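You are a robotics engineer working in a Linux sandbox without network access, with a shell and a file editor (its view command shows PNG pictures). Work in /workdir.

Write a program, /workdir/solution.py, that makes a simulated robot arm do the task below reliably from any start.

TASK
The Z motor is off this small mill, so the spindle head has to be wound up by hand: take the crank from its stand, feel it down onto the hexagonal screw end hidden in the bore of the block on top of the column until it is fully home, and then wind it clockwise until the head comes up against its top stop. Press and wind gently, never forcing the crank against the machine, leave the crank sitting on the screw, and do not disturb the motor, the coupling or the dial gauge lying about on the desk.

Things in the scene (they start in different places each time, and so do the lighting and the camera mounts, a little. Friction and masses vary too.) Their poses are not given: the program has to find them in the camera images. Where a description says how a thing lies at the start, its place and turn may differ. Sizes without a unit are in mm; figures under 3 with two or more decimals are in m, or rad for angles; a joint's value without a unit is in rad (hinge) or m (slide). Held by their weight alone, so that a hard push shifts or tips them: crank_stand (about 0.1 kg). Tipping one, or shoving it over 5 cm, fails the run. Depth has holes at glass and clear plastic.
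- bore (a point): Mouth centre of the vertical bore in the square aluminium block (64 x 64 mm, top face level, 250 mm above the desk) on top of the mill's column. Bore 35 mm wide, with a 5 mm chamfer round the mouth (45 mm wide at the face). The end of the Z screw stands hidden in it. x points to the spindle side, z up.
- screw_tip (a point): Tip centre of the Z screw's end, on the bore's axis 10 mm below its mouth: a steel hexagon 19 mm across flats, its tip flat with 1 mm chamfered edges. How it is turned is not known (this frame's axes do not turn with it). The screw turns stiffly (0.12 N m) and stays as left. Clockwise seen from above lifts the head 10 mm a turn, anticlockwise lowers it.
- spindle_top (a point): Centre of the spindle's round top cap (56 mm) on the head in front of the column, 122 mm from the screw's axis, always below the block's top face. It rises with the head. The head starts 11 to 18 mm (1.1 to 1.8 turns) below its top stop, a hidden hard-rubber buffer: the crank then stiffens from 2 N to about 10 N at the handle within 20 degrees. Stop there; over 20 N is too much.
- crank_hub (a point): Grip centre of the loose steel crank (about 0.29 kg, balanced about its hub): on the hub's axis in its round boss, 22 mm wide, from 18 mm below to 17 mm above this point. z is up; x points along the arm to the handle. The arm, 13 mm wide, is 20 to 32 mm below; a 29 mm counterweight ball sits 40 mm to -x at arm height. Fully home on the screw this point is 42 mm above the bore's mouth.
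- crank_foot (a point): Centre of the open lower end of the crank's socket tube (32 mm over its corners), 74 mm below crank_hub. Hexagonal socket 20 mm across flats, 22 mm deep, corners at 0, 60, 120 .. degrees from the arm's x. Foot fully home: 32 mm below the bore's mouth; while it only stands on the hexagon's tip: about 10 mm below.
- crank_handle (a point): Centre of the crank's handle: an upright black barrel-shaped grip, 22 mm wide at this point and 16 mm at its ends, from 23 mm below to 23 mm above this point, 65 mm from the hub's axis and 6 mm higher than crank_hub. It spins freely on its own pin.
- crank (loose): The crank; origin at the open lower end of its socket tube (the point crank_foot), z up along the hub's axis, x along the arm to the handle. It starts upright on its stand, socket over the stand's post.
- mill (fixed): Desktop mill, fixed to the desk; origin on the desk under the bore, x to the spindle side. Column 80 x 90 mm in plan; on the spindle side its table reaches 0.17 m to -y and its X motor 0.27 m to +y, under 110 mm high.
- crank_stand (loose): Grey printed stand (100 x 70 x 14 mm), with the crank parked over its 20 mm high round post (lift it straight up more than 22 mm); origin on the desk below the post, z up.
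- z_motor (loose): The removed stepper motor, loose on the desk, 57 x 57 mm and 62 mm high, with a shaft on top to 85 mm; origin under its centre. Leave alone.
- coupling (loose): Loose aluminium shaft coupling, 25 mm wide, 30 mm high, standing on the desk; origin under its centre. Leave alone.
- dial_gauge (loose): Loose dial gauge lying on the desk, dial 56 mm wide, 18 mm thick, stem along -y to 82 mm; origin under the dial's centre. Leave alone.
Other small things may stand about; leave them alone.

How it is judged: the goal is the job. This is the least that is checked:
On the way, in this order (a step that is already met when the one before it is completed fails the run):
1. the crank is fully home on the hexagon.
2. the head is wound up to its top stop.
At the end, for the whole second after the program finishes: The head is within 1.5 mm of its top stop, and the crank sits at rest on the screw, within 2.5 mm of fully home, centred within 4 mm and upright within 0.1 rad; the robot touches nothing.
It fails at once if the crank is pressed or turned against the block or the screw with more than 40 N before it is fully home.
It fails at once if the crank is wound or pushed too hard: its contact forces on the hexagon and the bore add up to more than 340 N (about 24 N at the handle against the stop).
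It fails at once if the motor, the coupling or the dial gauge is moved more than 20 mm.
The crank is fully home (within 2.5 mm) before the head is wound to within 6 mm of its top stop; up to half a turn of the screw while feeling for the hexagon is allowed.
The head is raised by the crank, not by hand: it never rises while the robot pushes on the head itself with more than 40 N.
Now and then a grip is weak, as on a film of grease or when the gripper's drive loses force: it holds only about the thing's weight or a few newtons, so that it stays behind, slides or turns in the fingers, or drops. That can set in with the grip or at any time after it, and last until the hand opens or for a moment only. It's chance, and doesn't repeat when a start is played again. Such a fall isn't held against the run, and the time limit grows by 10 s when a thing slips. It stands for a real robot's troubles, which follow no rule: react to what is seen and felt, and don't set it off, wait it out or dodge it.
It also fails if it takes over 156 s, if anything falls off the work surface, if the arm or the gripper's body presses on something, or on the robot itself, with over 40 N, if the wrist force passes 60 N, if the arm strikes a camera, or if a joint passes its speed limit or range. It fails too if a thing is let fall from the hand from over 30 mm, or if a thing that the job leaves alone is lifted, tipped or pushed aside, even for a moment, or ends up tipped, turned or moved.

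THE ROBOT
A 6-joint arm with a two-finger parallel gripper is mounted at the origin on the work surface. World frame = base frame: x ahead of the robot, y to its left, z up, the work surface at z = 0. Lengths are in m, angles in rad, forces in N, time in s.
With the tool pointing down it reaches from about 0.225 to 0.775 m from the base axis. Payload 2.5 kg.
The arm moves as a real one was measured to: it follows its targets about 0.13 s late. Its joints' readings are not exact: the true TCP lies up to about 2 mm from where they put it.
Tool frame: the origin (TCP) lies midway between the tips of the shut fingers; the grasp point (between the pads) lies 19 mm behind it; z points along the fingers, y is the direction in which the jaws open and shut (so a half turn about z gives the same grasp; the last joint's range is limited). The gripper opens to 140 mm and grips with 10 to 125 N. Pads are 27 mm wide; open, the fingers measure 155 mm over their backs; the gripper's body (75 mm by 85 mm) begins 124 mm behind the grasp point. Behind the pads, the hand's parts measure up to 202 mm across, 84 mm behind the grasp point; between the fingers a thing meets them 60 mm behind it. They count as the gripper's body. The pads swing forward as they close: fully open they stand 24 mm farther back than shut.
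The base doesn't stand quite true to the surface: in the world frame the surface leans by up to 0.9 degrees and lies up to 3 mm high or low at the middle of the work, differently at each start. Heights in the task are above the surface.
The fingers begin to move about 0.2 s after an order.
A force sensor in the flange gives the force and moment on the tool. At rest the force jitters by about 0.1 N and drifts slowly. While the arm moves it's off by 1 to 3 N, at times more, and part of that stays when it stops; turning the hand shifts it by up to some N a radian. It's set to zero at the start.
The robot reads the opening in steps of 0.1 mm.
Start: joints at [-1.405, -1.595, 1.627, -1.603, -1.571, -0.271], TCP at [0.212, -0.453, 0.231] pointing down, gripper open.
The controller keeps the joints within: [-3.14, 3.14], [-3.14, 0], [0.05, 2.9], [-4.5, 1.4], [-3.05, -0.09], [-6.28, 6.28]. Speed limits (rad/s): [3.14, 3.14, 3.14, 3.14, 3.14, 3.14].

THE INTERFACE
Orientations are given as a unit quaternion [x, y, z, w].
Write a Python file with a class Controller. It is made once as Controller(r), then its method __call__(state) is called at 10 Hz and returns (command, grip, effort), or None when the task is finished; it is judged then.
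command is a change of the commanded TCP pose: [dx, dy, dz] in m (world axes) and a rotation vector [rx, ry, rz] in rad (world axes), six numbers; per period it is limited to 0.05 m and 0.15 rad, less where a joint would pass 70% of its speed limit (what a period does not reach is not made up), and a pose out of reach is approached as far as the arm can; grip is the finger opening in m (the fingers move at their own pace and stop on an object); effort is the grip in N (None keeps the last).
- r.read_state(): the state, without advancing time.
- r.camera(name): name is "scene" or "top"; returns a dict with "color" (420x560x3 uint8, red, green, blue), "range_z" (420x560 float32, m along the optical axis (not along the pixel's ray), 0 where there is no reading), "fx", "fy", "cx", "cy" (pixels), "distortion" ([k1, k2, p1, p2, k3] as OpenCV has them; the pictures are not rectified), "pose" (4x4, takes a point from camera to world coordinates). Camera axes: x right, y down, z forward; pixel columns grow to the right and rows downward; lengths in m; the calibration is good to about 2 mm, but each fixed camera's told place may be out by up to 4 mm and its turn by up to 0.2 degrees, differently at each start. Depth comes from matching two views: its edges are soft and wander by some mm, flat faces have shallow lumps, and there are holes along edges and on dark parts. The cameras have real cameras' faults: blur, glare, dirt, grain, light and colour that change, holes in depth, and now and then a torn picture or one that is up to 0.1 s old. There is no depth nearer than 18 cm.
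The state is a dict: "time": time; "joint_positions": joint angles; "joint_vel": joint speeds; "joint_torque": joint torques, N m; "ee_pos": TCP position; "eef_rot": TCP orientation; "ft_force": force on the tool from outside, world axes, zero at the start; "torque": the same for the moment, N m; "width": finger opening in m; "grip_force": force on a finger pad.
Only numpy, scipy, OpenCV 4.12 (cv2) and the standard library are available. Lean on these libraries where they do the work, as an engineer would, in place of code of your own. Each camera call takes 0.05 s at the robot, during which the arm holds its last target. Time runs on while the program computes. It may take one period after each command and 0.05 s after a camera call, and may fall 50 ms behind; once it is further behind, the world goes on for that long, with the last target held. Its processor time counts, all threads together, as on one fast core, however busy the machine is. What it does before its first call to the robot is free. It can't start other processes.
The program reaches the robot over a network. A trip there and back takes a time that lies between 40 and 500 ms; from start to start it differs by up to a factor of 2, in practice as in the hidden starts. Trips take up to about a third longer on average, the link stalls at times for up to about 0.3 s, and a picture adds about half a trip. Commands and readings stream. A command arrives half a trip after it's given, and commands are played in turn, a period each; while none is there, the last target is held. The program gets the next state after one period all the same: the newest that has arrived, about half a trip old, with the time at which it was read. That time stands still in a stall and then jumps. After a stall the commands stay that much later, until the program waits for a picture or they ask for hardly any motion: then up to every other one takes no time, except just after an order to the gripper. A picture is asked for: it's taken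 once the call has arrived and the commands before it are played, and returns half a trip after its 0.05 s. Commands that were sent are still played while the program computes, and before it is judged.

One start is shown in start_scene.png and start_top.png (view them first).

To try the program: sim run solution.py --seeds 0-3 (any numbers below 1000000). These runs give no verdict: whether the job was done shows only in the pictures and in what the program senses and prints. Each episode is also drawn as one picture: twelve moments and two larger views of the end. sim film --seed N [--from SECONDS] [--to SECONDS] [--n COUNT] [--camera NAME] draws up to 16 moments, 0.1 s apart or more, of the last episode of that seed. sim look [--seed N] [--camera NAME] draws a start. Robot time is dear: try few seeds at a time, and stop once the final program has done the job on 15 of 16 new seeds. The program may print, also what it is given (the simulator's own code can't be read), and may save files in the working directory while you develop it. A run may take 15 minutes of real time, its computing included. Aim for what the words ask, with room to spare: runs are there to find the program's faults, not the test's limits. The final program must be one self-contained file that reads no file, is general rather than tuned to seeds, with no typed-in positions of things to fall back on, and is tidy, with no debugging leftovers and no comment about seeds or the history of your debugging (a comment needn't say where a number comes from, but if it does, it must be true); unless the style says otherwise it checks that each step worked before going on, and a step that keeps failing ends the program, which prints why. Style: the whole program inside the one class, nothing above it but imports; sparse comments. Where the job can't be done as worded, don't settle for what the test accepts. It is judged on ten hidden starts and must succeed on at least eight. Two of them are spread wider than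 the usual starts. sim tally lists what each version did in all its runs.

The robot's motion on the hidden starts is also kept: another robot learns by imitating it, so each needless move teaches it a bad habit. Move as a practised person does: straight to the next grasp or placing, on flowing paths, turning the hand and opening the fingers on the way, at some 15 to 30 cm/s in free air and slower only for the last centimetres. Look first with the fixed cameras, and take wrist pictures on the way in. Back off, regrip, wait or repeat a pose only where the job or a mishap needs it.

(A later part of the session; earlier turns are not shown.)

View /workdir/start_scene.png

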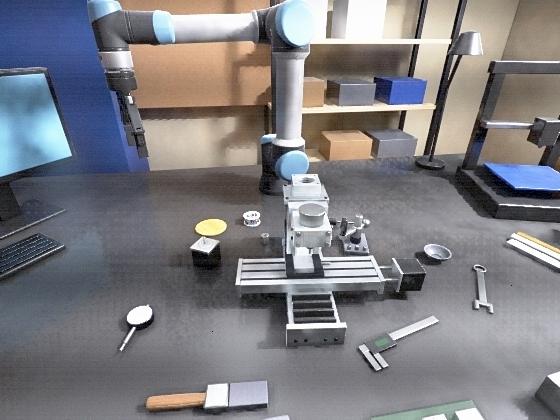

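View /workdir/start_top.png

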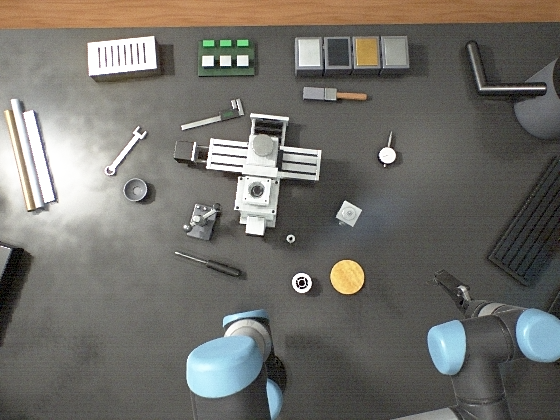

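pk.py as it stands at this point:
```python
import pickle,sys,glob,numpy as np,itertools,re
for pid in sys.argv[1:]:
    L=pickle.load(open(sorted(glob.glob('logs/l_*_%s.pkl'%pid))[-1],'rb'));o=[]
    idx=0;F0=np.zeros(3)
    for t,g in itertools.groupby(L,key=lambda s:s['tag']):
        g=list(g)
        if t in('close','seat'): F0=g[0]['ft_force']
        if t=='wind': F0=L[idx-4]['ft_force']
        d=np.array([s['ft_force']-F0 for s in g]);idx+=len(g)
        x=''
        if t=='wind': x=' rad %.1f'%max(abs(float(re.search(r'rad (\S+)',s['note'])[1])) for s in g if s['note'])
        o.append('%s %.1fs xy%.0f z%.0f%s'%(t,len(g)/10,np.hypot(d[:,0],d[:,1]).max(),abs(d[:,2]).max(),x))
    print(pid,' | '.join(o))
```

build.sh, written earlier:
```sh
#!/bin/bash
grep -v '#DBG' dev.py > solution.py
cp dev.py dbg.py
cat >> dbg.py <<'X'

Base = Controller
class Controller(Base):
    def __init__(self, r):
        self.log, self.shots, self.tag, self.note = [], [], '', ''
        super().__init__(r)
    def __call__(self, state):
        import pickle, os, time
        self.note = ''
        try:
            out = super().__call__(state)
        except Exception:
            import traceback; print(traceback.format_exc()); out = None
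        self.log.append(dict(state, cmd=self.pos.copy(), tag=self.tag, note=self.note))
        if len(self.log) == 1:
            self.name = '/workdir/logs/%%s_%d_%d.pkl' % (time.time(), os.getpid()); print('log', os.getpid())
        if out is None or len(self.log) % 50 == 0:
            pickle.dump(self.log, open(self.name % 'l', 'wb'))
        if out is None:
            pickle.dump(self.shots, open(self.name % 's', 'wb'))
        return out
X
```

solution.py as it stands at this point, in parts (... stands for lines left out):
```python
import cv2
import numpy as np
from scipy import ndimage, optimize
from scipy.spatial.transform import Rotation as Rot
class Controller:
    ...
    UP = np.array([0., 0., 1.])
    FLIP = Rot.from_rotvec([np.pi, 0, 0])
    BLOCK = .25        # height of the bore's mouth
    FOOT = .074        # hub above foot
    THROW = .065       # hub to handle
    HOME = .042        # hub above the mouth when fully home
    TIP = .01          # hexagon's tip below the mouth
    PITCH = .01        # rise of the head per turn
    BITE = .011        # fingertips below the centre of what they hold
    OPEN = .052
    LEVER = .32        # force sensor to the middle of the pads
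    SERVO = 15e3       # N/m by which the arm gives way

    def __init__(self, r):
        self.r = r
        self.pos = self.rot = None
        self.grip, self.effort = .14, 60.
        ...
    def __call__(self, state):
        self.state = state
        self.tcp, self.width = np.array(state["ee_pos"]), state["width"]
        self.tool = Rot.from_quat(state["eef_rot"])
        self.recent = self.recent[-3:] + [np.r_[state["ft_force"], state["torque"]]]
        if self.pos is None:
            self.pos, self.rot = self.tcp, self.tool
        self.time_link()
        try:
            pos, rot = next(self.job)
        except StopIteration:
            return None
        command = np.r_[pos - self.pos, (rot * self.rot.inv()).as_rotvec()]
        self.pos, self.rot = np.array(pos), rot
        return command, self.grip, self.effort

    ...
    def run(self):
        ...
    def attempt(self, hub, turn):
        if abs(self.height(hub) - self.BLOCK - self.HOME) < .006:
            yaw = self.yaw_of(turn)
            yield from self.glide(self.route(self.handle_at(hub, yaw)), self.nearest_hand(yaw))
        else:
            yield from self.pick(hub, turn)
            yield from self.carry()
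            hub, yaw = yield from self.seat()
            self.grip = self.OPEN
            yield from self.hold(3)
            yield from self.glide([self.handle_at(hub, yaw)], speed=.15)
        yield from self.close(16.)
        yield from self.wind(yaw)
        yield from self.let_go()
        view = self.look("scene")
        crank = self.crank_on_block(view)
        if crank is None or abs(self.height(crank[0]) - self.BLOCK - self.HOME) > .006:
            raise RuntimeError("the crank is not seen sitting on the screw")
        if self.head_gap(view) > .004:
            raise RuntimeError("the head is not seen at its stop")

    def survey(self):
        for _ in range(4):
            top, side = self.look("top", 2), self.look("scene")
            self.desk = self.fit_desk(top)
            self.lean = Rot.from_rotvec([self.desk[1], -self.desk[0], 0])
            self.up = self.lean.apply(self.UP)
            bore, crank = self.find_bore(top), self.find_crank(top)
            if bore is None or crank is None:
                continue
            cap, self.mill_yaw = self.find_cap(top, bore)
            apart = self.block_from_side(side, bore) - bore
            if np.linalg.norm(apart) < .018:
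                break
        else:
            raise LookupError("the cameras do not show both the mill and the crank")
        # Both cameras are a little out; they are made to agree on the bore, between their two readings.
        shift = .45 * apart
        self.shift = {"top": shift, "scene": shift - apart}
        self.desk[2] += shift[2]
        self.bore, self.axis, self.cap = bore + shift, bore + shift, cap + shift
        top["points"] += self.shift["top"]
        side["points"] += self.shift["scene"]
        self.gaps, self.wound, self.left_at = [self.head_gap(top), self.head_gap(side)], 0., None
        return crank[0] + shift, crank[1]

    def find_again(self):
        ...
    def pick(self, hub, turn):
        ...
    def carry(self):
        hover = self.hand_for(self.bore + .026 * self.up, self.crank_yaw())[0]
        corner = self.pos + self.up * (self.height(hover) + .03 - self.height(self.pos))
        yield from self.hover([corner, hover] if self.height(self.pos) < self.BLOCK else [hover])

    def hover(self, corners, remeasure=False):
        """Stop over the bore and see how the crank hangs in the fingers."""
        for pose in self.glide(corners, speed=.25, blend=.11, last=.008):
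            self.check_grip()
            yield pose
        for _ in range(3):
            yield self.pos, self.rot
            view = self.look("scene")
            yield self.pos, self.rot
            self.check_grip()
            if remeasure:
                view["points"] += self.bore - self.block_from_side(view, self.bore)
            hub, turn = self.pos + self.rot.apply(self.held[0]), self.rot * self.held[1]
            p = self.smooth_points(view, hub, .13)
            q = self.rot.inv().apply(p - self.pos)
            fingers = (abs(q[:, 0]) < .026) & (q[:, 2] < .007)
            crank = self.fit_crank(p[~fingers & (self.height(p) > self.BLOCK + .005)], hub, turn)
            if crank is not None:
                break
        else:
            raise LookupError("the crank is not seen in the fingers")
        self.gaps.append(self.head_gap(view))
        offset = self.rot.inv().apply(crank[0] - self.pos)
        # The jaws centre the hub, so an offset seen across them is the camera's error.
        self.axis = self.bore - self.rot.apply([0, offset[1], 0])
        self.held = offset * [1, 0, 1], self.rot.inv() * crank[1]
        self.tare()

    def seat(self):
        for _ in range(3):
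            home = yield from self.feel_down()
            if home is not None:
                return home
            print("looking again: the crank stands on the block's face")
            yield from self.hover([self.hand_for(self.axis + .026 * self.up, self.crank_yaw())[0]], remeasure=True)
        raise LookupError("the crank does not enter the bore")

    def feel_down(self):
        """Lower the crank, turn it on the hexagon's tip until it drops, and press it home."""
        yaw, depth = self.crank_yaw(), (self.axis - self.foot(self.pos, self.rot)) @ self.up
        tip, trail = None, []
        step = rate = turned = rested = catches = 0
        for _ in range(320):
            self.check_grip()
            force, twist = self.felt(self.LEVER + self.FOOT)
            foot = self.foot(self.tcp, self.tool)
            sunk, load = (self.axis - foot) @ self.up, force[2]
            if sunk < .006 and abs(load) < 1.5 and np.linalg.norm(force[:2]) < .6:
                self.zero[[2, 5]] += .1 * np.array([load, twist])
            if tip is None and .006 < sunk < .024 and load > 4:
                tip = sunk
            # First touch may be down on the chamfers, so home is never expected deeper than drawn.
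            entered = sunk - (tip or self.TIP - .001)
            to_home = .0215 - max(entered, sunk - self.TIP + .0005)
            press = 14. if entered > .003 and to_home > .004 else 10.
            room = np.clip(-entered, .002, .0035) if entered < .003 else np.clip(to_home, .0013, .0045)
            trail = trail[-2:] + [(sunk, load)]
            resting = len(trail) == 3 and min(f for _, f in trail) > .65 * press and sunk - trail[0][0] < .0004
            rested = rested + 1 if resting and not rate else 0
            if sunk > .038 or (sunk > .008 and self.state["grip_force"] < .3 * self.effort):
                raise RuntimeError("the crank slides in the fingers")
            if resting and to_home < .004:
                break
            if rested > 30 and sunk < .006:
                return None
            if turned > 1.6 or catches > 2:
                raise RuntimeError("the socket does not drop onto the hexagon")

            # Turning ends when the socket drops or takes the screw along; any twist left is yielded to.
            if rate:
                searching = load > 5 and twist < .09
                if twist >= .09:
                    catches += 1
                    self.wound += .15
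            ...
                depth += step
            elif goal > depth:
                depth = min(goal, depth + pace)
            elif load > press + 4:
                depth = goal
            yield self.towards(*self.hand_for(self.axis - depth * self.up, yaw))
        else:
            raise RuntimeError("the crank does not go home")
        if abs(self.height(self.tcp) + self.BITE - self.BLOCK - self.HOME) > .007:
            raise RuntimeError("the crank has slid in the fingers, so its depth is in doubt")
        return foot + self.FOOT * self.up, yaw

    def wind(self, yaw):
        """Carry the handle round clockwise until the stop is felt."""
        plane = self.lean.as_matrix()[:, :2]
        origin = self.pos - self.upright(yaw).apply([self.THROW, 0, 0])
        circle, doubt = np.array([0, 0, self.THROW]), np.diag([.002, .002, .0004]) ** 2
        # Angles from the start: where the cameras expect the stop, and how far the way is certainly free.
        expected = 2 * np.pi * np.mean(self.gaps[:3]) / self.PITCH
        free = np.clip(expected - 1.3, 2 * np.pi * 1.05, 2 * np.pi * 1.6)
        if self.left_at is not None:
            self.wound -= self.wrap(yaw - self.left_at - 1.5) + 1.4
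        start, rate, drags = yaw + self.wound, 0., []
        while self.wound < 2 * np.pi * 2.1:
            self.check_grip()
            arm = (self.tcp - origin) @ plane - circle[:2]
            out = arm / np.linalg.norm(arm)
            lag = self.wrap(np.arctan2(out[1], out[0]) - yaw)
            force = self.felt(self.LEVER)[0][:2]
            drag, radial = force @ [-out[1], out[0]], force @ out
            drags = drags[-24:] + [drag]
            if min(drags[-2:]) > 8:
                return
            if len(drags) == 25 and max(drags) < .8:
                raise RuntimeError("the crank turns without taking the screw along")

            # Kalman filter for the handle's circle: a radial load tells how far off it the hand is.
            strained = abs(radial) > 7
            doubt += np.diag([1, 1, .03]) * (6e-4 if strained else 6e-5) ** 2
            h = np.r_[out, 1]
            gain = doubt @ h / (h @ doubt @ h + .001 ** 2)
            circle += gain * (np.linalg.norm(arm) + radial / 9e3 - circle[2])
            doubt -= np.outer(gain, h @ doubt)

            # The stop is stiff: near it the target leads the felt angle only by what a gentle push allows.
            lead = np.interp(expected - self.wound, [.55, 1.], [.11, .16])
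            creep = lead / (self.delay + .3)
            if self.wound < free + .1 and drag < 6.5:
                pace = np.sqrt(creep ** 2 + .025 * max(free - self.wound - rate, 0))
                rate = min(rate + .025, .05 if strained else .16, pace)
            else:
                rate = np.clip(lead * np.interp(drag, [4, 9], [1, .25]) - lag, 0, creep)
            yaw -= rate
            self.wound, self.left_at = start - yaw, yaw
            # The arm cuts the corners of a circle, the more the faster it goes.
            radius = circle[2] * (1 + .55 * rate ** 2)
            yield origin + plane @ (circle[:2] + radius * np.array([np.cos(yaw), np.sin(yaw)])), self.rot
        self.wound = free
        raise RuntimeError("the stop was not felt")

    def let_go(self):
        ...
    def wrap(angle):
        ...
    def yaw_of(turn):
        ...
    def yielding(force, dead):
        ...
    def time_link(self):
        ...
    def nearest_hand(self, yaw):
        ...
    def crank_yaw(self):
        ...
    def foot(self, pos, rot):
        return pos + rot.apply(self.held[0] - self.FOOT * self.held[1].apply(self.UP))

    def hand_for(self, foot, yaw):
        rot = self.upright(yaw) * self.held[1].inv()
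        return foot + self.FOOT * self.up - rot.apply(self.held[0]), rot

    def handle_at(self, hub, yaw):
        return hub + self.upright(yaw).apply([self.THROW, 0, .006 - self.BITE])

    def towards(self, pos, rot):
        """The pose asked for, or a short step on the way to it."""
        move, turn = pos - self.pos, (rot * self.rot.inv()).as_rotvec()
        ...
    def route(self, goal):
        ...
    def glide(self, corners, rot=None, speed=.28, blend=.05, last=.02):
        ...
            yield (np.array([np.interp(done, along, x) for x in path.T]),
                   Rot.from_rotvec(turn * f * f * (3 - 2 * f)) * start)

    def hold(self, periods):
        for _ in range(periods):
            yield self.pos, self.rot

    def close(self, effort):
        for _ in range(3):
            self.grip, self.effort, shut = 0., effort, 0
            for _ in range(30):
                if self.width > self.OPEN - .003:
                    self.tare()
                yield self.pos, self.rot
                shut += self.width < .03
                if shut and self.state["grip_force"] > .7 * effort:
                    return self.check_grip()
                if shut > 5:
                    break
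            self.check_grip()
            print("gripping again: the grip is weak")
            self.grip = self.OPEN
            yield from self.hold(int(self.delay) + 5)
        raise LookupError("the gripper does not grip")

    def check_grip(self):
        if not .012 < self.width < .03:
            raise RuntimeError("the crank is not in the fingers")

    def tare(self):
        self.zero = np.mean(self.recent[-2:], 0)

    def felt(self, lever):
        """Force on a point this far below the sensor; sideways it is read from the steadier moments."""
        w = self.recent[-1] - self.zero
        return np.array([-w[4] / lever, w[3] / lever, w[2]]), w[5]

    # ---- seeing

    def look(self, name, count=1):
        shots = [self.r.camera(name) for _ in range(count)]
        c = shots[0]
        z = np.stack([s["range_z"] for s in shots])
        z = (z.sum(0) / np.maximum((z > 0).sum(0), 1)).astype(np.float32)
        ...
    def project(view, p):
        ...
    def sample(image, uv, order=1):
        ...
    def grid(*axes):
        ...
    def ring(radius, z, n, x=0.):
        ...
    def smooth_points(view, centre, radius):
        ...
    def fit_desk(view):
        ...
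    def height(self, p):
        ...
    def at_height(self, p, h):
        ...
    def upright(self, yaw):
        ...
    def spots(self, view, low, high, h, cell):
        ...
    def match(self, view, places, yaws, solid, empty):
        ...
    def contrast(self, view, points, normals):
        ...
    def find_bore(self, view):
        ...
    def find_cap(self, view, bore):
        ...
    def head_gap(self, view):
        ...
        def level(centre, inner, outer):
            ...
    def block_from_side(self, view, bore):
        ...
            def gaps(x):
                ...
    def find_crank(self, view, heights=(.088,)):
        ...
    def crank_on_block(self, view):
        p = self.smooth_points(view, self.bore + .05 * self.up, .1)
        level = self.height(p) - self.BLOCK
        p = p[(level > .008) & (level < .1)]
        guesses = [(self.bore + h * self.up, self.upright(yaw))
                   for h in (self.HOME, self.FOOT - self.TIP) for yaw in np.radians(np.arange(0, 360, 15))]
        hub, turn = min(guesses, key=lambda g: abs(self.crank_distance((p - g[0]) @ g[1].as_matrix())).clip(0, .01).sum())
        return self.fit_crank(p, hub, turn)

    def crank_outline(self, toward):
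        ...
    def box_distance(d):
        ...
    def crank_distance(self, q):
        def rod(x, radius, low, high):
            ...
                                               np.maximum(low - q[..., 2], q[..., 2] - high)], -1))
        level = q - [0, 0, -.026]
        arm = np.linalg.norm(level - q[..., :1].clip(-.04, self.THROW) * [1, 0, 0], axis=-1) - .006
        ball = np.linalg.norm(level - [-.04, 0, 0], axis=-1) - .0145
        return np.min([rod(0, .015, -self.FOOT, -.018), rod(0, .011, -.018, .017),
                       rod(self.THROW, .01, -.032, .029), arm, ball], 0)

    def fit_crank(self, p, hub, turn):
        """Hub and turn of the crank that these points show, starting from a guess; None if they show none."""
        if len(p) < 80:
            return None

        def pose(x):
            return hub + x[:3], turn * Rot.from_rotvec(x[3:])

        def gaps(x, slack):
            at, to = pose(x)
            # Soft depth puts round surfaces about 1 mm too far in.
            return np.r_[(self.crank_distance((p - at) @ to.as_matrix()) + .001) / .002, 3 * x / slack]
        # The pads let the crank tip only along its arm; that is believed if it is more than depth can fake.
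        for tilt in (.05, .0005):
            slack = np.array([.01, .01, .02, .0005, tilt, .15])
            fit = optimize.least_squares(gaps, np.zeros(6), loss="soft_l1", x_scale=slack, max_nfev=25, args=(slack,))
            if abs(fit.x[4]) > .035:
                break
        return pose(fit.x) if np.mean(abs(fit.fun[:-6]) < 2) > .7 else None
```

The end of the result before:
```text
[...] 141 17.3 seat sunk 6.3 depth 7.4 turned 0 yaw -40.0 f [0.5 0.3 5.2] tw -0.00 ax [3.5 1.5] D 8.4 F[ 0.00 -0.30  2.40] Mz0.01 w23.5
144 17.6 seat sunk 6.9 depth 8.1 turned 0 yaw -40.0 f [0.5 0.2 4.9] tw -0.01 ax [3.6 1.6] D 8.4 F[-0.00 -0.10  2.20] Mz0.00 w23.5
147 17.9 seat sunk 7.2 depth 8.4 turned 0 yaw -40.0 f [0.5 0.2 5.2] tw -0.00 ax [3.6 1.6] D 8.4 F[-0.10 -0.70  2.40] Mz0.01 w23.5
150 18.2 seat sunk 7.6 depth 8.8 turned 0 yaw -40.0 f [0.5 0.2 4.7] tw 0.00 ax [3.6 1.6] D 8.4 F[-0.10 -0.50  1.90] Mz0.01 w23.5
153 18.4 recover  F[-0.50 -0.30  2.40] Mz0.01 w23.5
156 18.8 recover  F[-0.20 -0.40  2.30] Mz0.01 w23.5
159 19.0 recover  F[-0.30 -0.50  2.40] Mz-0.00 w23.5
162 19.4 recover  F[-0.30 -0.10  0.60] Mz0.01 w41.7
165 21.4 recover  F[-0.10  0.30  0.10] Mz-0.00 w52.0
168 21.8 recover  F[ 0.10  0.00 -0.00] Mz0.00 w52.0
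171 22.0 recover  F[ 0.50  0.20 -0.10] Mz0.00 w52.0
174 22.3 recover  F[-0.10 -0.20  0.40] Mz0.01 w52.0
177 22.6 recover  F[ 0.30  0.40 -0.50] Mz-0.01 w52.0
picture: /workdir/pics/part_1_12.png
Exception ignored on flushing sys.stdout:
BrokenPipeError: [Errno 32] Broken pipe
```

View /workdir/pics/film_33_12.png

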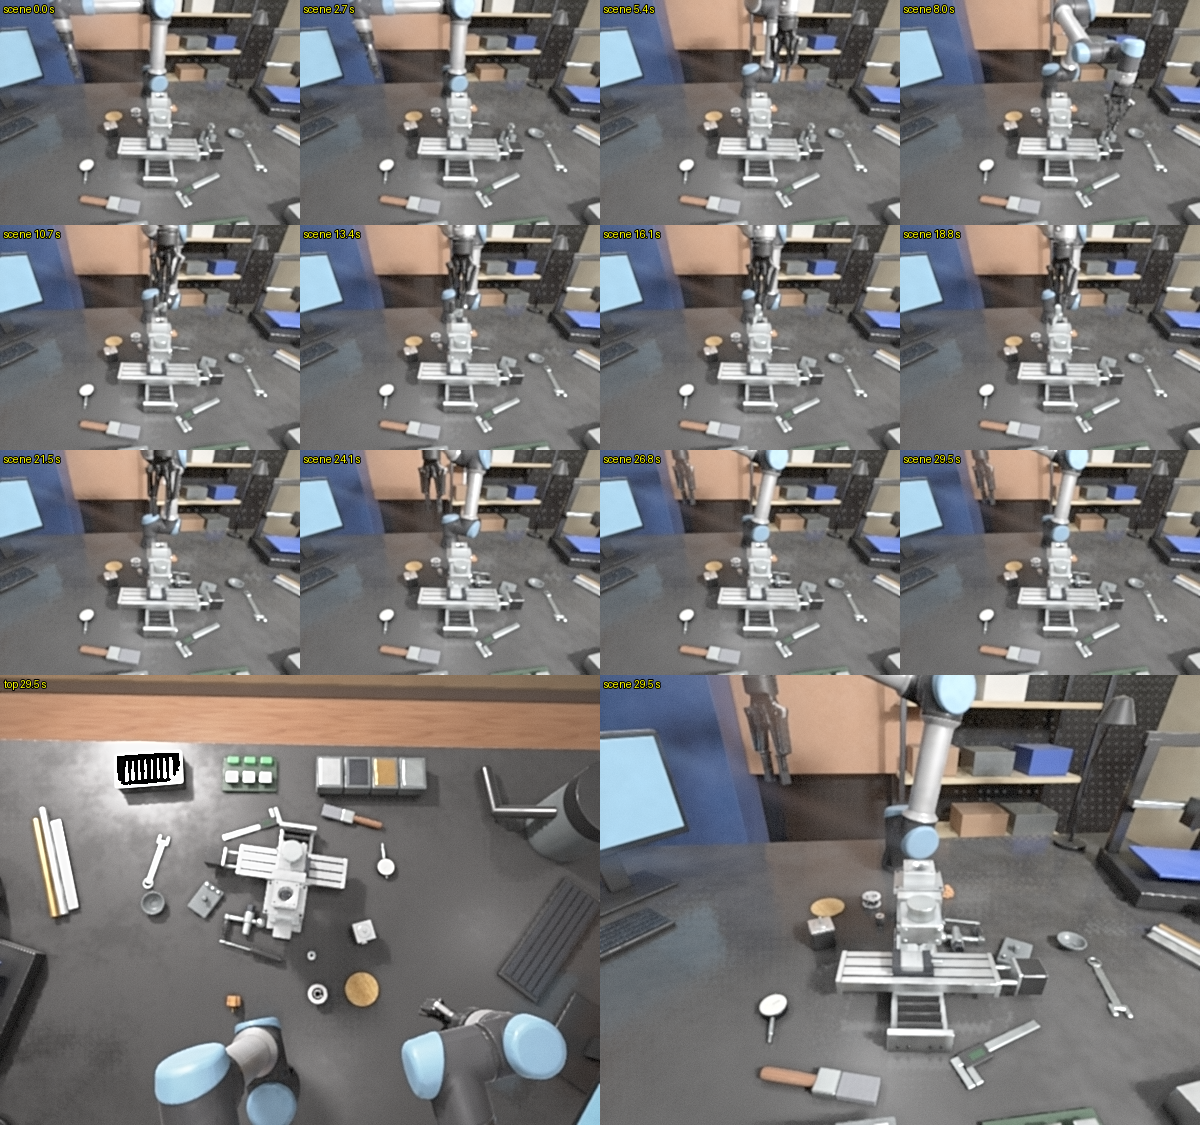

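```bash
cd /workdir; python3 - <<'E'
s=open('dev.py').read()
def rep(a,b):
    global s
    assert a in s, a
    s=s.replace(a,b)
a=s.index("    def close(self");b=s.index("    def check_grip")
s=s[:a]+'''    def close(self, effort, anew=False):
        """Shut the fingers; a grip is renewed with them still close enough to keep the crank from toppling."""
        for _ in range(4):
            if anew:
                self.grip = .033
                yield from self.hold(4)
            self.grip, self.effort = 0., effort
            opened, shut = False, 0
            for i in range(35):
                if self.width > self.OPEN - .003:
                    self.tare()
                yield self.pos, self.rot
                opened = opened or self.width > .031 or i > 15
                shut += opened and self.width < .03
                if shut > 5 or (shut and self.state["grip_force"] > .7 * effort):
                    break
            self.check_grip()
            if self.state["grip_force"] > .5 * effort:
                return
            print("gripping again: the grip is weak")
            anew = True
        raise RuntimeError("the gripper does not grip")

'''+s[b:]
rep('''        for _ in range(3):
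            home = yield from self.feel_down()
            if home is not None:
                return home
            print("looking again: the crank stands on the block's face")
''','''        for _ in range(4):
            home = yield from self.feel_down()
            if home is not None:
                return home
            print("landing the crank again: it has stuck or slipped")
            self.tag = 'reland'  #DBG
            yield from self.close(60., anew=True)
''')
rep('raise LookupError("the crank does not enter the bore")','raise LookupError("the crank does not go onto the hexagon")')
rep('''until it drops, and press it home."""''','''until it drops, press it home; None if it will not."""''')
rep('''            if sunk > .038 or (sunk > .008 and self.state["grip_force"] < .3 * self.effort):
                raise RuntimeError("the crank slides in the fingers")
''','''            weak = self.state["grip_force"] < .3 * self.effort
            if sunk > .038 or (weak and sunk > .018):
                raise RuntimeError("the crank slides in the fingers")
''')
rep('''            if rested > 30 and sunk < .006:
                return None
            if turned > 1.6 or catches > 2:
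                raise RuntimeError("the socket does not drop onto the hexagon")
''','''            if (weak and sunk > .009) or (rested > 30 and sunk < .006) or turned > 1.5 or catches > 2:
                return None
''')
rep('''        else:
            raise RuntimeError("the crank does not go home")
''','''        else:
            return None
''')
rep('''        if abs(self.height(self.tcp) + self.BITE - self.BLOCK - self.HOME) > .007:
            raise RuntimeError("the crank has slid in the fingers, so its depth is in doubt")
''','''        if abs(sunk - self.FOOT + self.HOME) > .003 or abs(self.held[0][2] + self.BITE) > .007:
            raise RuntimeError("the crank may have slid in the fingers, so its depth is in doubt")
''')
rep('''            force = self.felt(self.LEVER)[0][:2]
            drag, radial = force @ [-out[1], out[0]], force @ out
''','''            force = self.felt(self.LEVER)[0]
            drag, radial = force[:2] @ [-out[1], out[0]], force[:2] @ out
''')
rep("drag, force @ out, (circle","drag, radial, (circle")
rep('''            if len(drags) == 25''','''            if max(abs(radial), abs(force[2])) > 16:
                raise RuntimeError("the handle binds")
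            if len(drags) == 25''')
rep('''            crank = self.fit_crank(p[~fingers & (self.height(p) > self.BLOCK + .005)], hub, turn)
''','''            crank = self.fit_crank(p[~fingers & (self.height(p) > self.BLOCK + .005)],
                                   [(hub + slid * self.up, turn) for slid in np.arange(-.02, .016, .005)])
''')
rep('''        hub, turn = min(guesses, key=lambda g: abs(self.crank_distance((p - g[0]) @ g[1].as_matrix())).clip(0, .01).sum())
        return self.fit_crank(p, hub, turn)
''','''        return self.fit_crank(p, guesses)
''')
rep("def fit_crank(self, p, hub, turn):","def fit_crank(self, p, guesses):")
rep("starting from a guess;","refined from the best guess;")
rep('''        if len(p) < 80:
            return None
''','''        if len(p) < 60:
            return None
        misses = [abs(self.crank_distance((p - at) @ to.as_matrix())).clip(0, .01).sum() for at, to in guesses]
        hub, turn = guesses[np.argmin(misses)]
''')
open('dev.py','w').write(s)
E
./build.sh
mk(){ (cat dbg.py; sed "s/WHEN/$2/; s/LEN/$3/" inj.txt) > inj_$1.py; }
mk E "self.tag=='seat' and float(self.note.split()[1] if self.note else 0)>-2" 999
mk F "self.tag=='seat' and float(self.note.split()[1] if self.note else 0)>6.5" 999
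(sim run inj_E.py --seeds 12; sim run inj_F.py --seeds 15) | tee o.txt;  python3 pk.py $(awk '$1=="log"{print $2}' o.txt)
```

```text
seed 12: ran (75.58 s, 0.1 s of it while the program computed)
  peaks (forces smoothed over 0.04 s; joint_speed as a share of its limit): {'wrist_N': 20.88, 'joint_speed': 0.23}
  printed:
    bore cost 0.09 crank cost 0.12 survey [ 0.523 -0.025  0.246] [-3.  -1.1  0.9] [0.556 0.229 0.082] -0.69
    log 29148
    fit n 375 share 0.99 [-0.8  4.3 99.3] [-0.   0.  -0.3] hover [ 0.4  3.7 -0.7] [-0.   0.  -0.3]
    INJECT 13.2667
    landing the crank again: it has stuck or slipped
    fit n 326 share 0.98 [14.8 -8.  98.8] [ 0.  14.9 14.2] hover [15.3 -8.2 -1.1] [ 0.  14.9 14.2]
    landing the crank again: it has stuck or slipped
    fit n 195 share 0.98 [-5.3  6.5 96. ] [0.  0.  8.7] hover [-0.5  7.9 -3.9] [0.  0.  8.7]
    landing the crank again: it has stuck or slipped
    fit n 213 share 0.96 [ -4.3   0.  102.6] [ 0.  -0.   8.6] hover [0.3 4.  2.8] [ 0.  -0.   8.6]
    seated 29.8 tip 10.8 turned 1 t 54.3 D 8.2 [0.5 1.7 0. ] [-1.6 -0.9 -0.1]
    stop turns 1.228 expected 1.164 drag 9.8 t 71.9 [ 0.   1.9 65.3]
    fit n 339 share 0.99 [-0.1  0.1 41.8] [ 0.  -0.  -2.3] end gap 1.6
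    done: the head is at its top stop and the crank sits on the screw
seed 12 drawn, picture: /workdir/pics/film_34_12.png
1 run
seed 15: ran (56.8 s, 0.08 s of it while the program computed)
  peaks (forces smoothed over 0.04 s; joint_speed as a share of its limit): {'wrist_N': 12.01, 'joint_speed': 0.2}
  printed:
    bore cost 0.06 crank cost 0.12 survey [ 0.45  -0.007  0.246] [-0.8 -3.  -2. ] [ 0.388 -0.344  0.08 ] -0.75
    log 30057
    fit n 251 share 0.99 [  0.5  -2.2 100.3] [-0.   0.  -0.5] hover [ 0.6 -0.8  0.4] [-0.   0.  -0.5]
    INJECT 13.1417
    landing the crank again: it has stuck or slipped
    fit n 312 share 0.98 [ -3.5   2.1 100.3] [-0.  -2.3  1.2] hover [-3.5  3.3  0.3] [-0.  -2.3  1.2]
    seated 30.5 tip 8.7 turned 36 t 31.0 D 8.3 [1.4 1.2 0. ] [1.4 1.2 0. ]
    stop turns 1.666 expected 1.547 drag 9.7 t 53.3 [-1.   0.4 65.3]
    fit n 227 share 0.99 [ 0.7 -1.9 44.6] [-0.  -0.  -5.4] end gap 1.2
    done: the head is at its top stop and the crank sits on the screw
seed 15 drawn, picture: /workdir/pics/film_35_15.png
1 run
29148 go 4.2s xy3 z2 | close 1.1s xy2 z2 | carry 3.1s xy3 z4 | seat 6.8s xy2 z14 | reland 2.4s xy4 z14 | seat 5.4s xy4 z15 | reland 2.2s xy3 z11 | seat 6.4s xy4 z16 | reland 2.3s xy3 z13 | seat 14.5s xy10 z22 | shift 2.2s xy7 z11 | wind 15.4s xy8 z4 rad 7.1 | leave 1.3s xy13 z2
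30057 go 1.9s xy3 z2 | close 0.9s xy1 z1 | carry 3.5s xy3 z6 | seat 4.8s xy1 z1 | reland 2.2s xy2 z4 | seat 14.1s xy8 z14 | shift 2.0s xy2 z13 | wind 20.3s xy9 z4 rad 3.1 | leave 1.3s xy11 z5
```

```bash
cd /workdir; python3 - <<'E'
s=open('dev.py').read()
def rep(a,b):
    global s
    assert a in s, a
    s=s.replace(a,b)
a=s.index("    def felt(self");b=s.index("    # ---- seeing")
s=s[:a]+'''    def felt(self, point):
        """Force on a point of the load, and twist about it; sideways force is read from the steadier moments."""
        w = self.recent[-1] - self.zero
        x, y, z = point - self.tcp + self.tool.apply(self.LEVER * self.UP)
        force = np.array([(w[4] + x * w[2]) / z, (y * w[2] - w[3]) / z, w[2]])
        return force, w[5] - x * force[1] + y * force[0]

'''+s[b:]
rep('''            force, twist = self.felt(self.LEVER + self.FOOT)
            foot = self.foot(self.tcp, self.tool)
''','''            foot = self.foot(self.tcp, self.tool)
            force, twist = self.felt(foot)
''')
rep("self.felt(self.LEVER)[0]","self.felt(self.tcp + self.BITE * self.up)[0]")
rep("LEVER = .32        # force sensor to the middle of the pads","LEVER = .33        # force sensor to fingertips")
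rep("yield from self.glide([self.handle_at(hub, yaw)], speed=.15)","yield from self.glide([self.handle_at(hub, yaw)], self.upright(self.yaw_of(self.rot)) * self.FLIP, .15)")
rep('''        self.held = offset * [1, 0, 1], self.rot.inv() * crank[1]
        self.tare()
''','''        self.held = offset * [1, 0, 1], self.rot.inv() * crank[1]
        if crank[1].apply(self.UP) @ self.up < np.cos(.06):
            pos, rot = self.hand_for(self.axis + .02 * self.up, self.crank_yaw())
            yield from self.glide([pos], rot, .05)
            yield from self.hold(int(self.delay) + 2)
        self.tare()
''')
rep('''            yield from self.hover([self.hand_for(self.axis + .026 * self.up, self.crank_yaw())[0]], remeasure=True)''','''            yield from self.hover([self.over_bore()], remeasure=True)''')
rep('''        hover = self.hand_for(self.bore + .026 * self.up, self.crank_yaw())[0]
''','''        hover = self.over_bore()
''')
rep('''    def handle_at(''','''    def over_bore(self):
        return self.hand_for(self.axis + .026 * self.up, self.crank_yaw())[0]

    def handle_at(''')
open('dev.py','w').write(s)
E
./build.sh; sed -n 1,420p solution.py
```

```text
import cv2
import numpy as np
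from scipy import ndimage, optimize
from scipy.spatial.transform import Rotation as Rot


class Controller:
    """Carries the crank by its hub, feels it onto the hexagon, then winds it by its handle."""

    UP = np.array([0., 0., 1.])
    FLIP = Rot.from_rotvec([np.pi, 0, 0])
    BLOCK = .25        # height of the bore's mouth
    FOOT = .074        # hub above foot
    THROW = .065       # hub to handle
    HOME = .042        # hub above the mouth when fully home
    TIP = .01          # hexagon's tip below the mouth
    PITCH = .01        # rise of the head per turn
    BITE = .011        # fingertips below the centre of what they hold
    OPEN = .052
    LEVER = .33        # force sensor to fingertips
    SERVO = 15e3       # N/m by which the arm gives way

    def __init__(self, r):
        self.r = r
        self.pos = self.rot = None
        self.grip, self.effort = .14, 60.
        self.recent, self.sent, self.delay, self.shift = [], [], 6., {}
        self.job = self.run()

    def __call__(self, state):
        self.state = state
        self.tcp, self.width = np.array(state["ee_pos"]), state["width"]
        self.tool = Rot.from_quat(state["eef_rot"])
        self.recent = self.recent[-3:] + [np.r_[state["ft_force"], state["torque"]]]
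        if self.pos is None:
            self.pos, self.rot = self.tcp, self.tool
        self.time_link()
        try:
            pos, rot = next(self.job)
        except StopIteration:
            return None
        command = np.r_[pos - self.pos, (rot * self.rot.inv()).as_rotvec()]
        self.pos, self.rot = np.array(pos), rot
        return command, self.grip, self.effort

    # ---- the job: a RuntimeError is a mishap to recover from, a LookupError ends the program

    def run(self):
        try:
            hub, turn = self.survey()
            for _ in range(6):
                try:
                    yield from self.attempt(hub, turn)
                    print("done: the head is at its top stop and the crank sits on the screw")
                    return
                except RuntimeError as why:
                    print("looking again:", why)
                hub, turn = yield from self.find_again()
            print("stopped: too many mishaps")
        except LookupError as why:
            print("stopped:", why)

    def attempt(self, hub, turn):
        if abs(self.height(hub) - self.BLOCK - self.HOME) < .006:
            yaw = self.yaw_of(turn)
            yield from self.glide(self.route(self.handle_at(hub, yaw)), self.nearest_hand(yaw))
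        else:
            yield from self.pick(hub, turn)
            yield from self.carry()
            hub, yaw = yield from self.seat()
            self.grip = self.OPEN
            yield from self.hold(3)
            yield from self.glide([self.handle_at(hub, yaw)], self.upright(self.yaw_of(self.rot)) * self.FLIP, .15)
        yield from self.close(16.)
        yield from self.wind(yaw)
        yield from self.let_go()
        view = self.look("scene")
        crank = self.crank_on_block(view)
        if crank is None or abs(self.height(crank[0]) - self.BLOCK - self.HOME) > .006:
            raise RuntimeError("the crank is not seen sitting on the screw")
        if self.head_gap(view) > .004:
            raise RuntimeError("the head is not seen at its stop")

    def survey(self):
        for _ in range(4):
            top, side = self.look("top", 2), self.look("scene")
            self.desk = self.fit_desk(top)
            self.lean = Rot.from_rotvec([self.desk[1], -self.desk[0], 0])
            self.up = self.lean.apply(self.UP)
            bore, crank = self.find_bore(top), self.find_crank(top)
            if bore is None or crank is None:
                continue
            cap, self.mill_yaw = self.find_cap(top, bore)
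            apart = self.block_from_side(side, bore) - bore
            if np.linalg.norm(apart) < .018:
                break
        else:
            raise LookupError("the cameras do not show both the mill and the crank")
        # Both cameras are a little out; they are made to agree on the bore, between their two readings.
        shift = .45 * apart
        self.shift = {"top": shift, "scene": shift - apart}
        self.desk[2] += shift[2]
        self.bore, self.axis, self.cap = bore + shift, bore + shift, cap + shift
        top["points"] += self.shift["top"]
        side["points"] += self.shift["scene"]
        self.gaps, self.wound, self.left_at = [self.head_gap(top), self.head_gap(side)], 0., None
        return crank[0] + shift, crank[1]

    def find_again(self):
        if np.linalg.norm((self.pos - self.bore)[:2]) < .12:
            yield from self.let_go()
            for _ in range(2):
                crank = self.crank_on_block(self.look("scene"))
                if crank is not None:
                    return crank[0] + self.axis - self.bore, crank[1]
        self.grip = self.OPEN
        bearing = np.arctan2(self.picked[1], self.picked[0])
        for away in (.7, 1.4):
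            aside = self.at_height(.42 * np.array([np.cos(bearing - away), np.sin(bearing - away), 0]), .37)
            yield from self.glide([self.at_height(self.pos, max(self.height(self.pos), .35)), aside], blend=.08)
            crank = self.find_crank(self.look("top", 2), (.088, self.FOOT))
            if crank is not None:
                return crank
        raise LookupError("the crank is not standing upright anywhere; it has fallen over or is out of sight")

    def pick(self, hub, turn):
        rot = self.nearest_hand(self.yaw_of(turn))
        self.picked = hub - self.BITE * self.up
        self.grip = self.OPEN
        yield from self.glide(self.route(self.picked), rot, blend=.14)
        yield from self.close(60.)
        self.held = rot.inv().apply(self.BITE * self.up), rot.inv() * self.upright(self.yaw_of(turn))

    def carry(self):
        hover = self.over_bore()
        corner = self.pos + self.up * (self.height(hover) + .03 - self.height(self.pos))
        yield from self.hover([corner, hover] if self.height(self.pos) < self.BLOCK else [hover])

    def hover(self, corners, remeasure=False):
        """Stop over the bore and see how the crank hangs in the fingers."""
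        for pose in self.glide(corners, speed=.25, blend=.11, last=.008):
            self.check_grip()
            yield pose
        for _ in range(3):
            yield self.pos, self.rot
            view = self.look("scene")
            yield self.pos, self.rot
            self.check_grip()
            if remeasure:
                view["points"] += self.bore - self.block_from_side(view, self.bore)
            hub, turn = self.pos + self.rot.apply(self.held[0]), self.rot * self.held[1]
            p = self.smooth_points(view, hub, .13)
            q = self.rot.inv().apply(p - self.pos)
            fingers = (abs(q[:, 0]) < .026) & (q[:, 2] < .007)
            crank = self.fit_crank(p[~fingers & (self.height(p) > self.BLOCK + .005)],
                                   [(hub + slid * self.up, turn) for slid in np.arange(-.02, .016, .005)])
            if crank is not None:
                break
        else:
            raise LookupError("the crank is not seen in the fingers")
        self.gaps.append(self.head_gap(view))
        offset = self.rot.inv().apply(crank[0] - self.pos)
        # The jaws centre the hub, so an offset seen across them is the camera's error.
        self.axis = self.bore - self.rot.apply([0, offset[1], 0])
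        self.held = offset * [1, 0, 1], self.rot.inv() * crank[1]
        if crank[1].apply(self.UP) @ self.up < np.cos(.06):
            pos, rot = self.hand_for(self.axis + .02 * self.up, self.crank_yaw())
            yield from self.glide([pos], rot, .05)
            yield from self.hold(int(self.delay) + 2)
        self.tare()

    def seat(self):
        for _ in range(4):
            home = yield from self.feel_down()
            if home is not None:
                return home
            print("landing the crank again: it has stuck or slipped")
            yield from self.close(60., anew=True)
            yield from self.hover([self.over_bore()], remeasure=True)
        raise LookupError("the crank does not go onto the hexagon")

    def feel_down(self):
        """Lower the crank, turn it on the hexagon's tip until it drops, press it home; None if it will not."""
        yaw, depth = self.crank_yaw(), (self.axis - self.foot(self.pos, self.rot)) @ self.up
        tip, trail = None, []
        step = rate = turned = rested = catches = 0
        for _ in range(320):
            self.check_grip()
            foot = self.foot(self.tcp, self.tool)
            force, twist = self.felt(foot)
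            sunk, load = (self.axis - foot) @ self.up, force[2]
            if sunk < .006 and abs(load) < 1.5 and np.linalg.norm(force[:2]) < .6:
                self.zero[[2, 5]] += .1 * np.array([load, twist])
            if tip is None and .006 < sunk < .024 and load > 4:
                tip = sunk
            # First touch may be down on the chamfers, so home is never expected deeper than drawn.
            entered = sunk - (tip or self.TIP - .001)
            to_home = .0215 - max(entered, sunk - self.TIP + .0005)
            press = 14. if entered > .003 and to_home > .004 else 10.
            room = np.clip(-entered, .002, .0035) if entered < .003 else np.clip(to_home, .0013, .0045)
            trail = trail[-2:] + [(sunk, load)]
            resting = len(trail) == 3 and min(f for _, f in trail) > .65 * press and sunk - trail[0][0] < .0004
            rested = rested + 1 if resting and not rate else 0
            weak = self.state["grip_force"] < .3 * self.effort
            if sunk > .038 or (weak and sunk > .018):
                raise RuntimeError("the crank slides in the fingers")
            if resting and to_home < .004:
                break
            if (weak and sunk > .009) or (rested > 30 and sunk < .006) or turned > 1.5 or catches > 2:
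                return None

            # Turning ends when the socket drops or takes the screw along; any twist left is yielded to.
            if rate:
                searching = load > 5 and twist < .09
                if twist >= .09:
                    catches += 1
                    self.wound += .15
            elif not turned:
                searching = resting and sunk > .006 and (abs(twist) < .03 or rested > 15)
            else:
                searching = rested > (self.delay + 4 if abs(twist) < .03 else 25)
            rate = searching * .19 / (self.delay + .5)
            turned += rate
            yaw -= rate
            if not searching and sunk > .006:
                yaw += np.clip(.25 * self.yielding(twist, .016), -.008, .008)
            self.axis[:2] += self.yielding(force[:2], .3) * (1.2e-4 if sunk < .006 else 5e-5)

            # The target never leads the felt place by more than a gentle press, however late the readings are.
            goal = sunk + max(room * (1 - max(load - 1, 0) / press), load / self.SERVO + (press - load) / 9e3)
            pace = room / (self.delay + .5)
            if depth < -.002 and load < 5:
                step = min(step + .002, max(.3 * (-.001 - depth), pace))
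                depth += step
            elif goal > depth:
                depth = min(goal, depth + pace)
            elif load > press + 4:
                depth = goal
            yield self.towards(*self.hand_for(self.axis - depth * self.up, yaw))
        else:
            return None
        if abs(sunk - self.FOOT + self.HOME) > .003 or abs(self.held[0][2] + self.BITE) > .007:
            raise RuntimeError("the crank may have slid in the fingers, so its depth is in doubt")
        return foot + self.FOOT * self.up, yaw

    def wind(self, yaw):
        """Carry the handle round clockwise until the stop is felt."""
        plane = self.lean.as_matrix()[:, :2]
        origin = self.pos - self.upright(yaw).apply([self.THROW, 0, 0])
        circle, doubt = np.array([0, 0, self.THROW]), np.diag([.002, .002, .0004]) ** 2
        # Angles from the start: where the cameras expect the stop, and how far the way is certainly free.
        expected = 2 * np.pi * np.mean(self.gaps[:3]) / self.PITCH
        free = np.clip(expected - 1.3, 2 * np.pi * 1.05, 2 * np.pi * 1.6)
        if self.left_at is not None:
            self.wound -= self.wrap(yaw - self.left_at - 1.5) + 1.4
        start, rate, drags = yaw + self.wound, 0., []
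        while self.wound < 2 * np.pi * 2.1:
            self.check_grip()
            arm = (self.tcp - origin) @ plane - circle[:2]
            out = arm / np.linalg.norm(arm)
            lag = self.wrap(np.arctan2(out[1], out[0]) - yaw)
            force = self.felt(self.tcp + self.BITE * self.up)[0]
            drag, radial = force[:2] @ [-out[1], out[0]], force[:2] @ out
            drags = drags[-24:] + [drag]
            if min(drags[-2:]) > 8:
                return
            if max(abs(radial), abs(force[2])) > 16:
                raise RuntimeError("the handle binds")
            if len(drags) == 25 and max(drags) < .8:
                raise RuntimeError("the crank turns without taking the screw along")

            # Kalman filter for the handle's circle: a radial load tells how far off it the hand is.
            strained = abs(radial) > 7
            doubt += np.diag([1, 1, .03]) * (6e-4 if strained else 6e-5) ** 2
            h = np.r_[out, 1]
            gain = doubt @ h / (h @ doubt @ h + .001 ** 2)
            circle += gain * (np.linalg.norm(arm) + radial / 9e3 - circle[2])
            doubt -= np.outer(gain, h @ doubt)

            # The stop is stiff: near it the target leads the felt angle only by what a gentle push allows.
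            lead = np.interp(expected - self.wound, [.55, 1.], [.11, .16])
            creep = lead / (self.delay + .3)
            if self.wound < free + .1 and drag < 6.5:
                pace = np.sqrt(creep ** 2 + .025 * max(free - self.wound - rate, 0))
                rate = min(rate + .025, .05 if strained else .16, pace)
            else:
                rate = np.clip(lead * np.interp(drag, [4, 9], [1, .25]) - lag, 0, creep)
            yaw -= rate
            self.wound, self.left_at = start - yaw, yaw
            # The arm cuts the corners of a circle, the more the faster it goes.
            radius = circle[2] * (1 + .55 * rate ** 2)
            yield origin + plane @ (circle[:2] + radius * np.array([np.cos(yaw), np.sin(yaw)])), self.rot
        self.wound = free
        raise RuntimeError("the stop was not felt")

    def let_go(self):
        self.grip = self.OPEN
        rise = self.BLOCK + .125 - self.height(self.pos)
        if rise > .005:
            yield from self.hold(3)
            yield from self.glide([self.pos + rise * self.up], speed=.2, last=.03)

    # ---- moving and feeling

    @staticmethod
    def wrap(angle):
        return (angle + np.pi) % (2 * np.pi) - np.pi

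    @staticmethod
    def yaw_of(turn):
        x = turn.apply([1, 0, 0])
        return np.arctan2(x[1], x[0])

    @staticmethod
    def yielding(force, dead):
        size = np.linalg.norm(force)
        return force * np.clip(size - dead, 0, 6) / max(size, 1e-9)

    def time_link(self):
        """Track by how many periods the readings trail the commands."""
        self.sent = [self.pos] + self.sent[:14]
        steps = np.linalg.norm(np.diff(self.sent, axis=0), axis=1)
        if len(steps) == 14 and steps.min() > .004:
            age = np.linalg.norm(np.array(self.sent) - self.tcp, axis=1).argmin()
            self.delay += .15 * (age + 1 - self.delay)

    def nearest_hand(self, yaw):
        return min((self.upright(yaw + a) * self.FLIP for a in (0, np.pi)),
                   key=lambda rot: (rot * self.rot.inv()).magnitude())

    def crank_yaw(self):
        return self.yaw_of(self.rot * self.held[1])

    def foot(self, pos, rot):
        return pos + rot.apply(self.held[0] - self.FOOT * self.held[1].apply(self.UP))

    def hand_for(self, foot, yaw):
        rot = self.upright(yaw) * self.held[1].inv()
        return foot + self.FOOT * self.up - rot.apply(self.held[0]), rot

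    def over_bore(self):
        return self.hand_for(self.axis + .026 * self.up, self.crank_yaw())[0]

    def handle_at(self, hub, yaw):
        return hub + self.upright(yaw).apply([self.THROW, 0, .006 - self.BITE])

    def towards(self, pos, rot):
        """The pose asked for, or a short step on the way to it."""
        move, turn = pos - self.pos, (rot * self.rot.inv()).as_rotvec()
        share = 1 / max(1, np.linalg.norm(move[:2]) / .0025, np.linalg.norm(turn) / .06)
        return self.pos + move * [share, share, 1], Rot.from_rotvec(turn * share) * self.rot

    def route(self, goal):
        """Corners of a way for the empty hand that clears the mill and the base and comes down on the goal."""
        line = np.linspace(self.pos, goal, 50)
        near = np.min([np.linalg.norm((line - p)[:, :2], axis=1) for p in (self.bore, self.cap)], 0) < .15
        reach = np.linalg.norm(line[:, :2], axis=1)
        clear = max(self.BLOCK + .06 if near.any() else 0, self.height(goal) + .12)
        corners = [self.at_height(goal, clear), goal]
        i = max(near.argmax() - 4, 0) if near.any() else reach.argmin()
        if 0 < i < 40 and (near.any() or reach[i] < .3):
            corners.insert(0, self.at_height(line[i] * max(1, .34 / reach[i]), clear))
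        return corners

    def glide(self, corners, rot=None, speed=.28, blend=.05, last=.02):
        """Poses along a path with rounded corners, the hand turning on the way."""
        corners = [self.pos] + list(corners)
        path, u = [corners[0]], np.linspace(0, 1, 20)[:, None]
        for a, b, c in zip(corners, corners[1:], corners[2:]):
            p, q = (b + (e - b) * min(.6 if e is corners[-1] else .5, blend / (np.linalg.norm(e - b) + 1e-9))
                    for e in (a, c))
            path += list((1 - u) ** 2 * p + 2 * u * (1 - u) * b + u ** 2 * q)
        path = np.array(path + [corners[-1]])
        along = np.r_[0, np.cumsum(np.linalg.norm(np.diff(path, axis=0), axis=1))]
        length, start = along[-1], self.rot
        turn = np.zeros(3) if rot is None else (rot * start.inv()).as_rotvec()
        turning = max(length - .07, .3 * length)
        speed = min(speed, .85 * turning / (np.linalg.norm(turn) + 1e-9))
        done = v = 0
        while done < length:
            v = min(v + .05, speed, np.sqrt(last ** 2 + .6 * max(length - done - .003, 0)) * .9)
            done = min(done + .1 * v, length)
            f = min(done / turning, 1)
            yield (np.array([np.interp(done, along, x) for x in path.T]),
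                   Rot.from_rotvec(turn * f * f * (3 - 2 * f)) * start)

    def hold(self, periods):
        for _ in range(periods):
            yield self.pos, self.rot

    def close(self, effort, anew=False):
        """Shut the fingers; a grip is renewed with them still close enough to keep the crank from toppling."""
        for _ in range(4):
            if anew:
                self.grip = .033
                yield from self.hold(4)
            self.grip, self.effort = 0., effort
            opened, shut = False, 0
            for i in range(35):
                if self.width > self.OPEN - .003:
                    self.tare()
                yield self.pos, self.rot
                opened = opened or self.width > .031 or i > 15
                shut += opened and self.width < .03
                if shut > 5 or (shut and self.state["grip_force"] > .7 * effort):
                    break
            self.check_grip()
            if self.state["grip_force"] > .5 * effort:
                return
            print("gripping again: the grip is weak")
            anew = True
        raise RuntimeError("the gripper does not grip")

    def check_grip(self):
        if not .012 < self.width < .03:
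            raise RuntimeError("the crank is not in the fingers")

    def tare(self):
        self.zero = np.mean(self.recent[-2:], 0)
```

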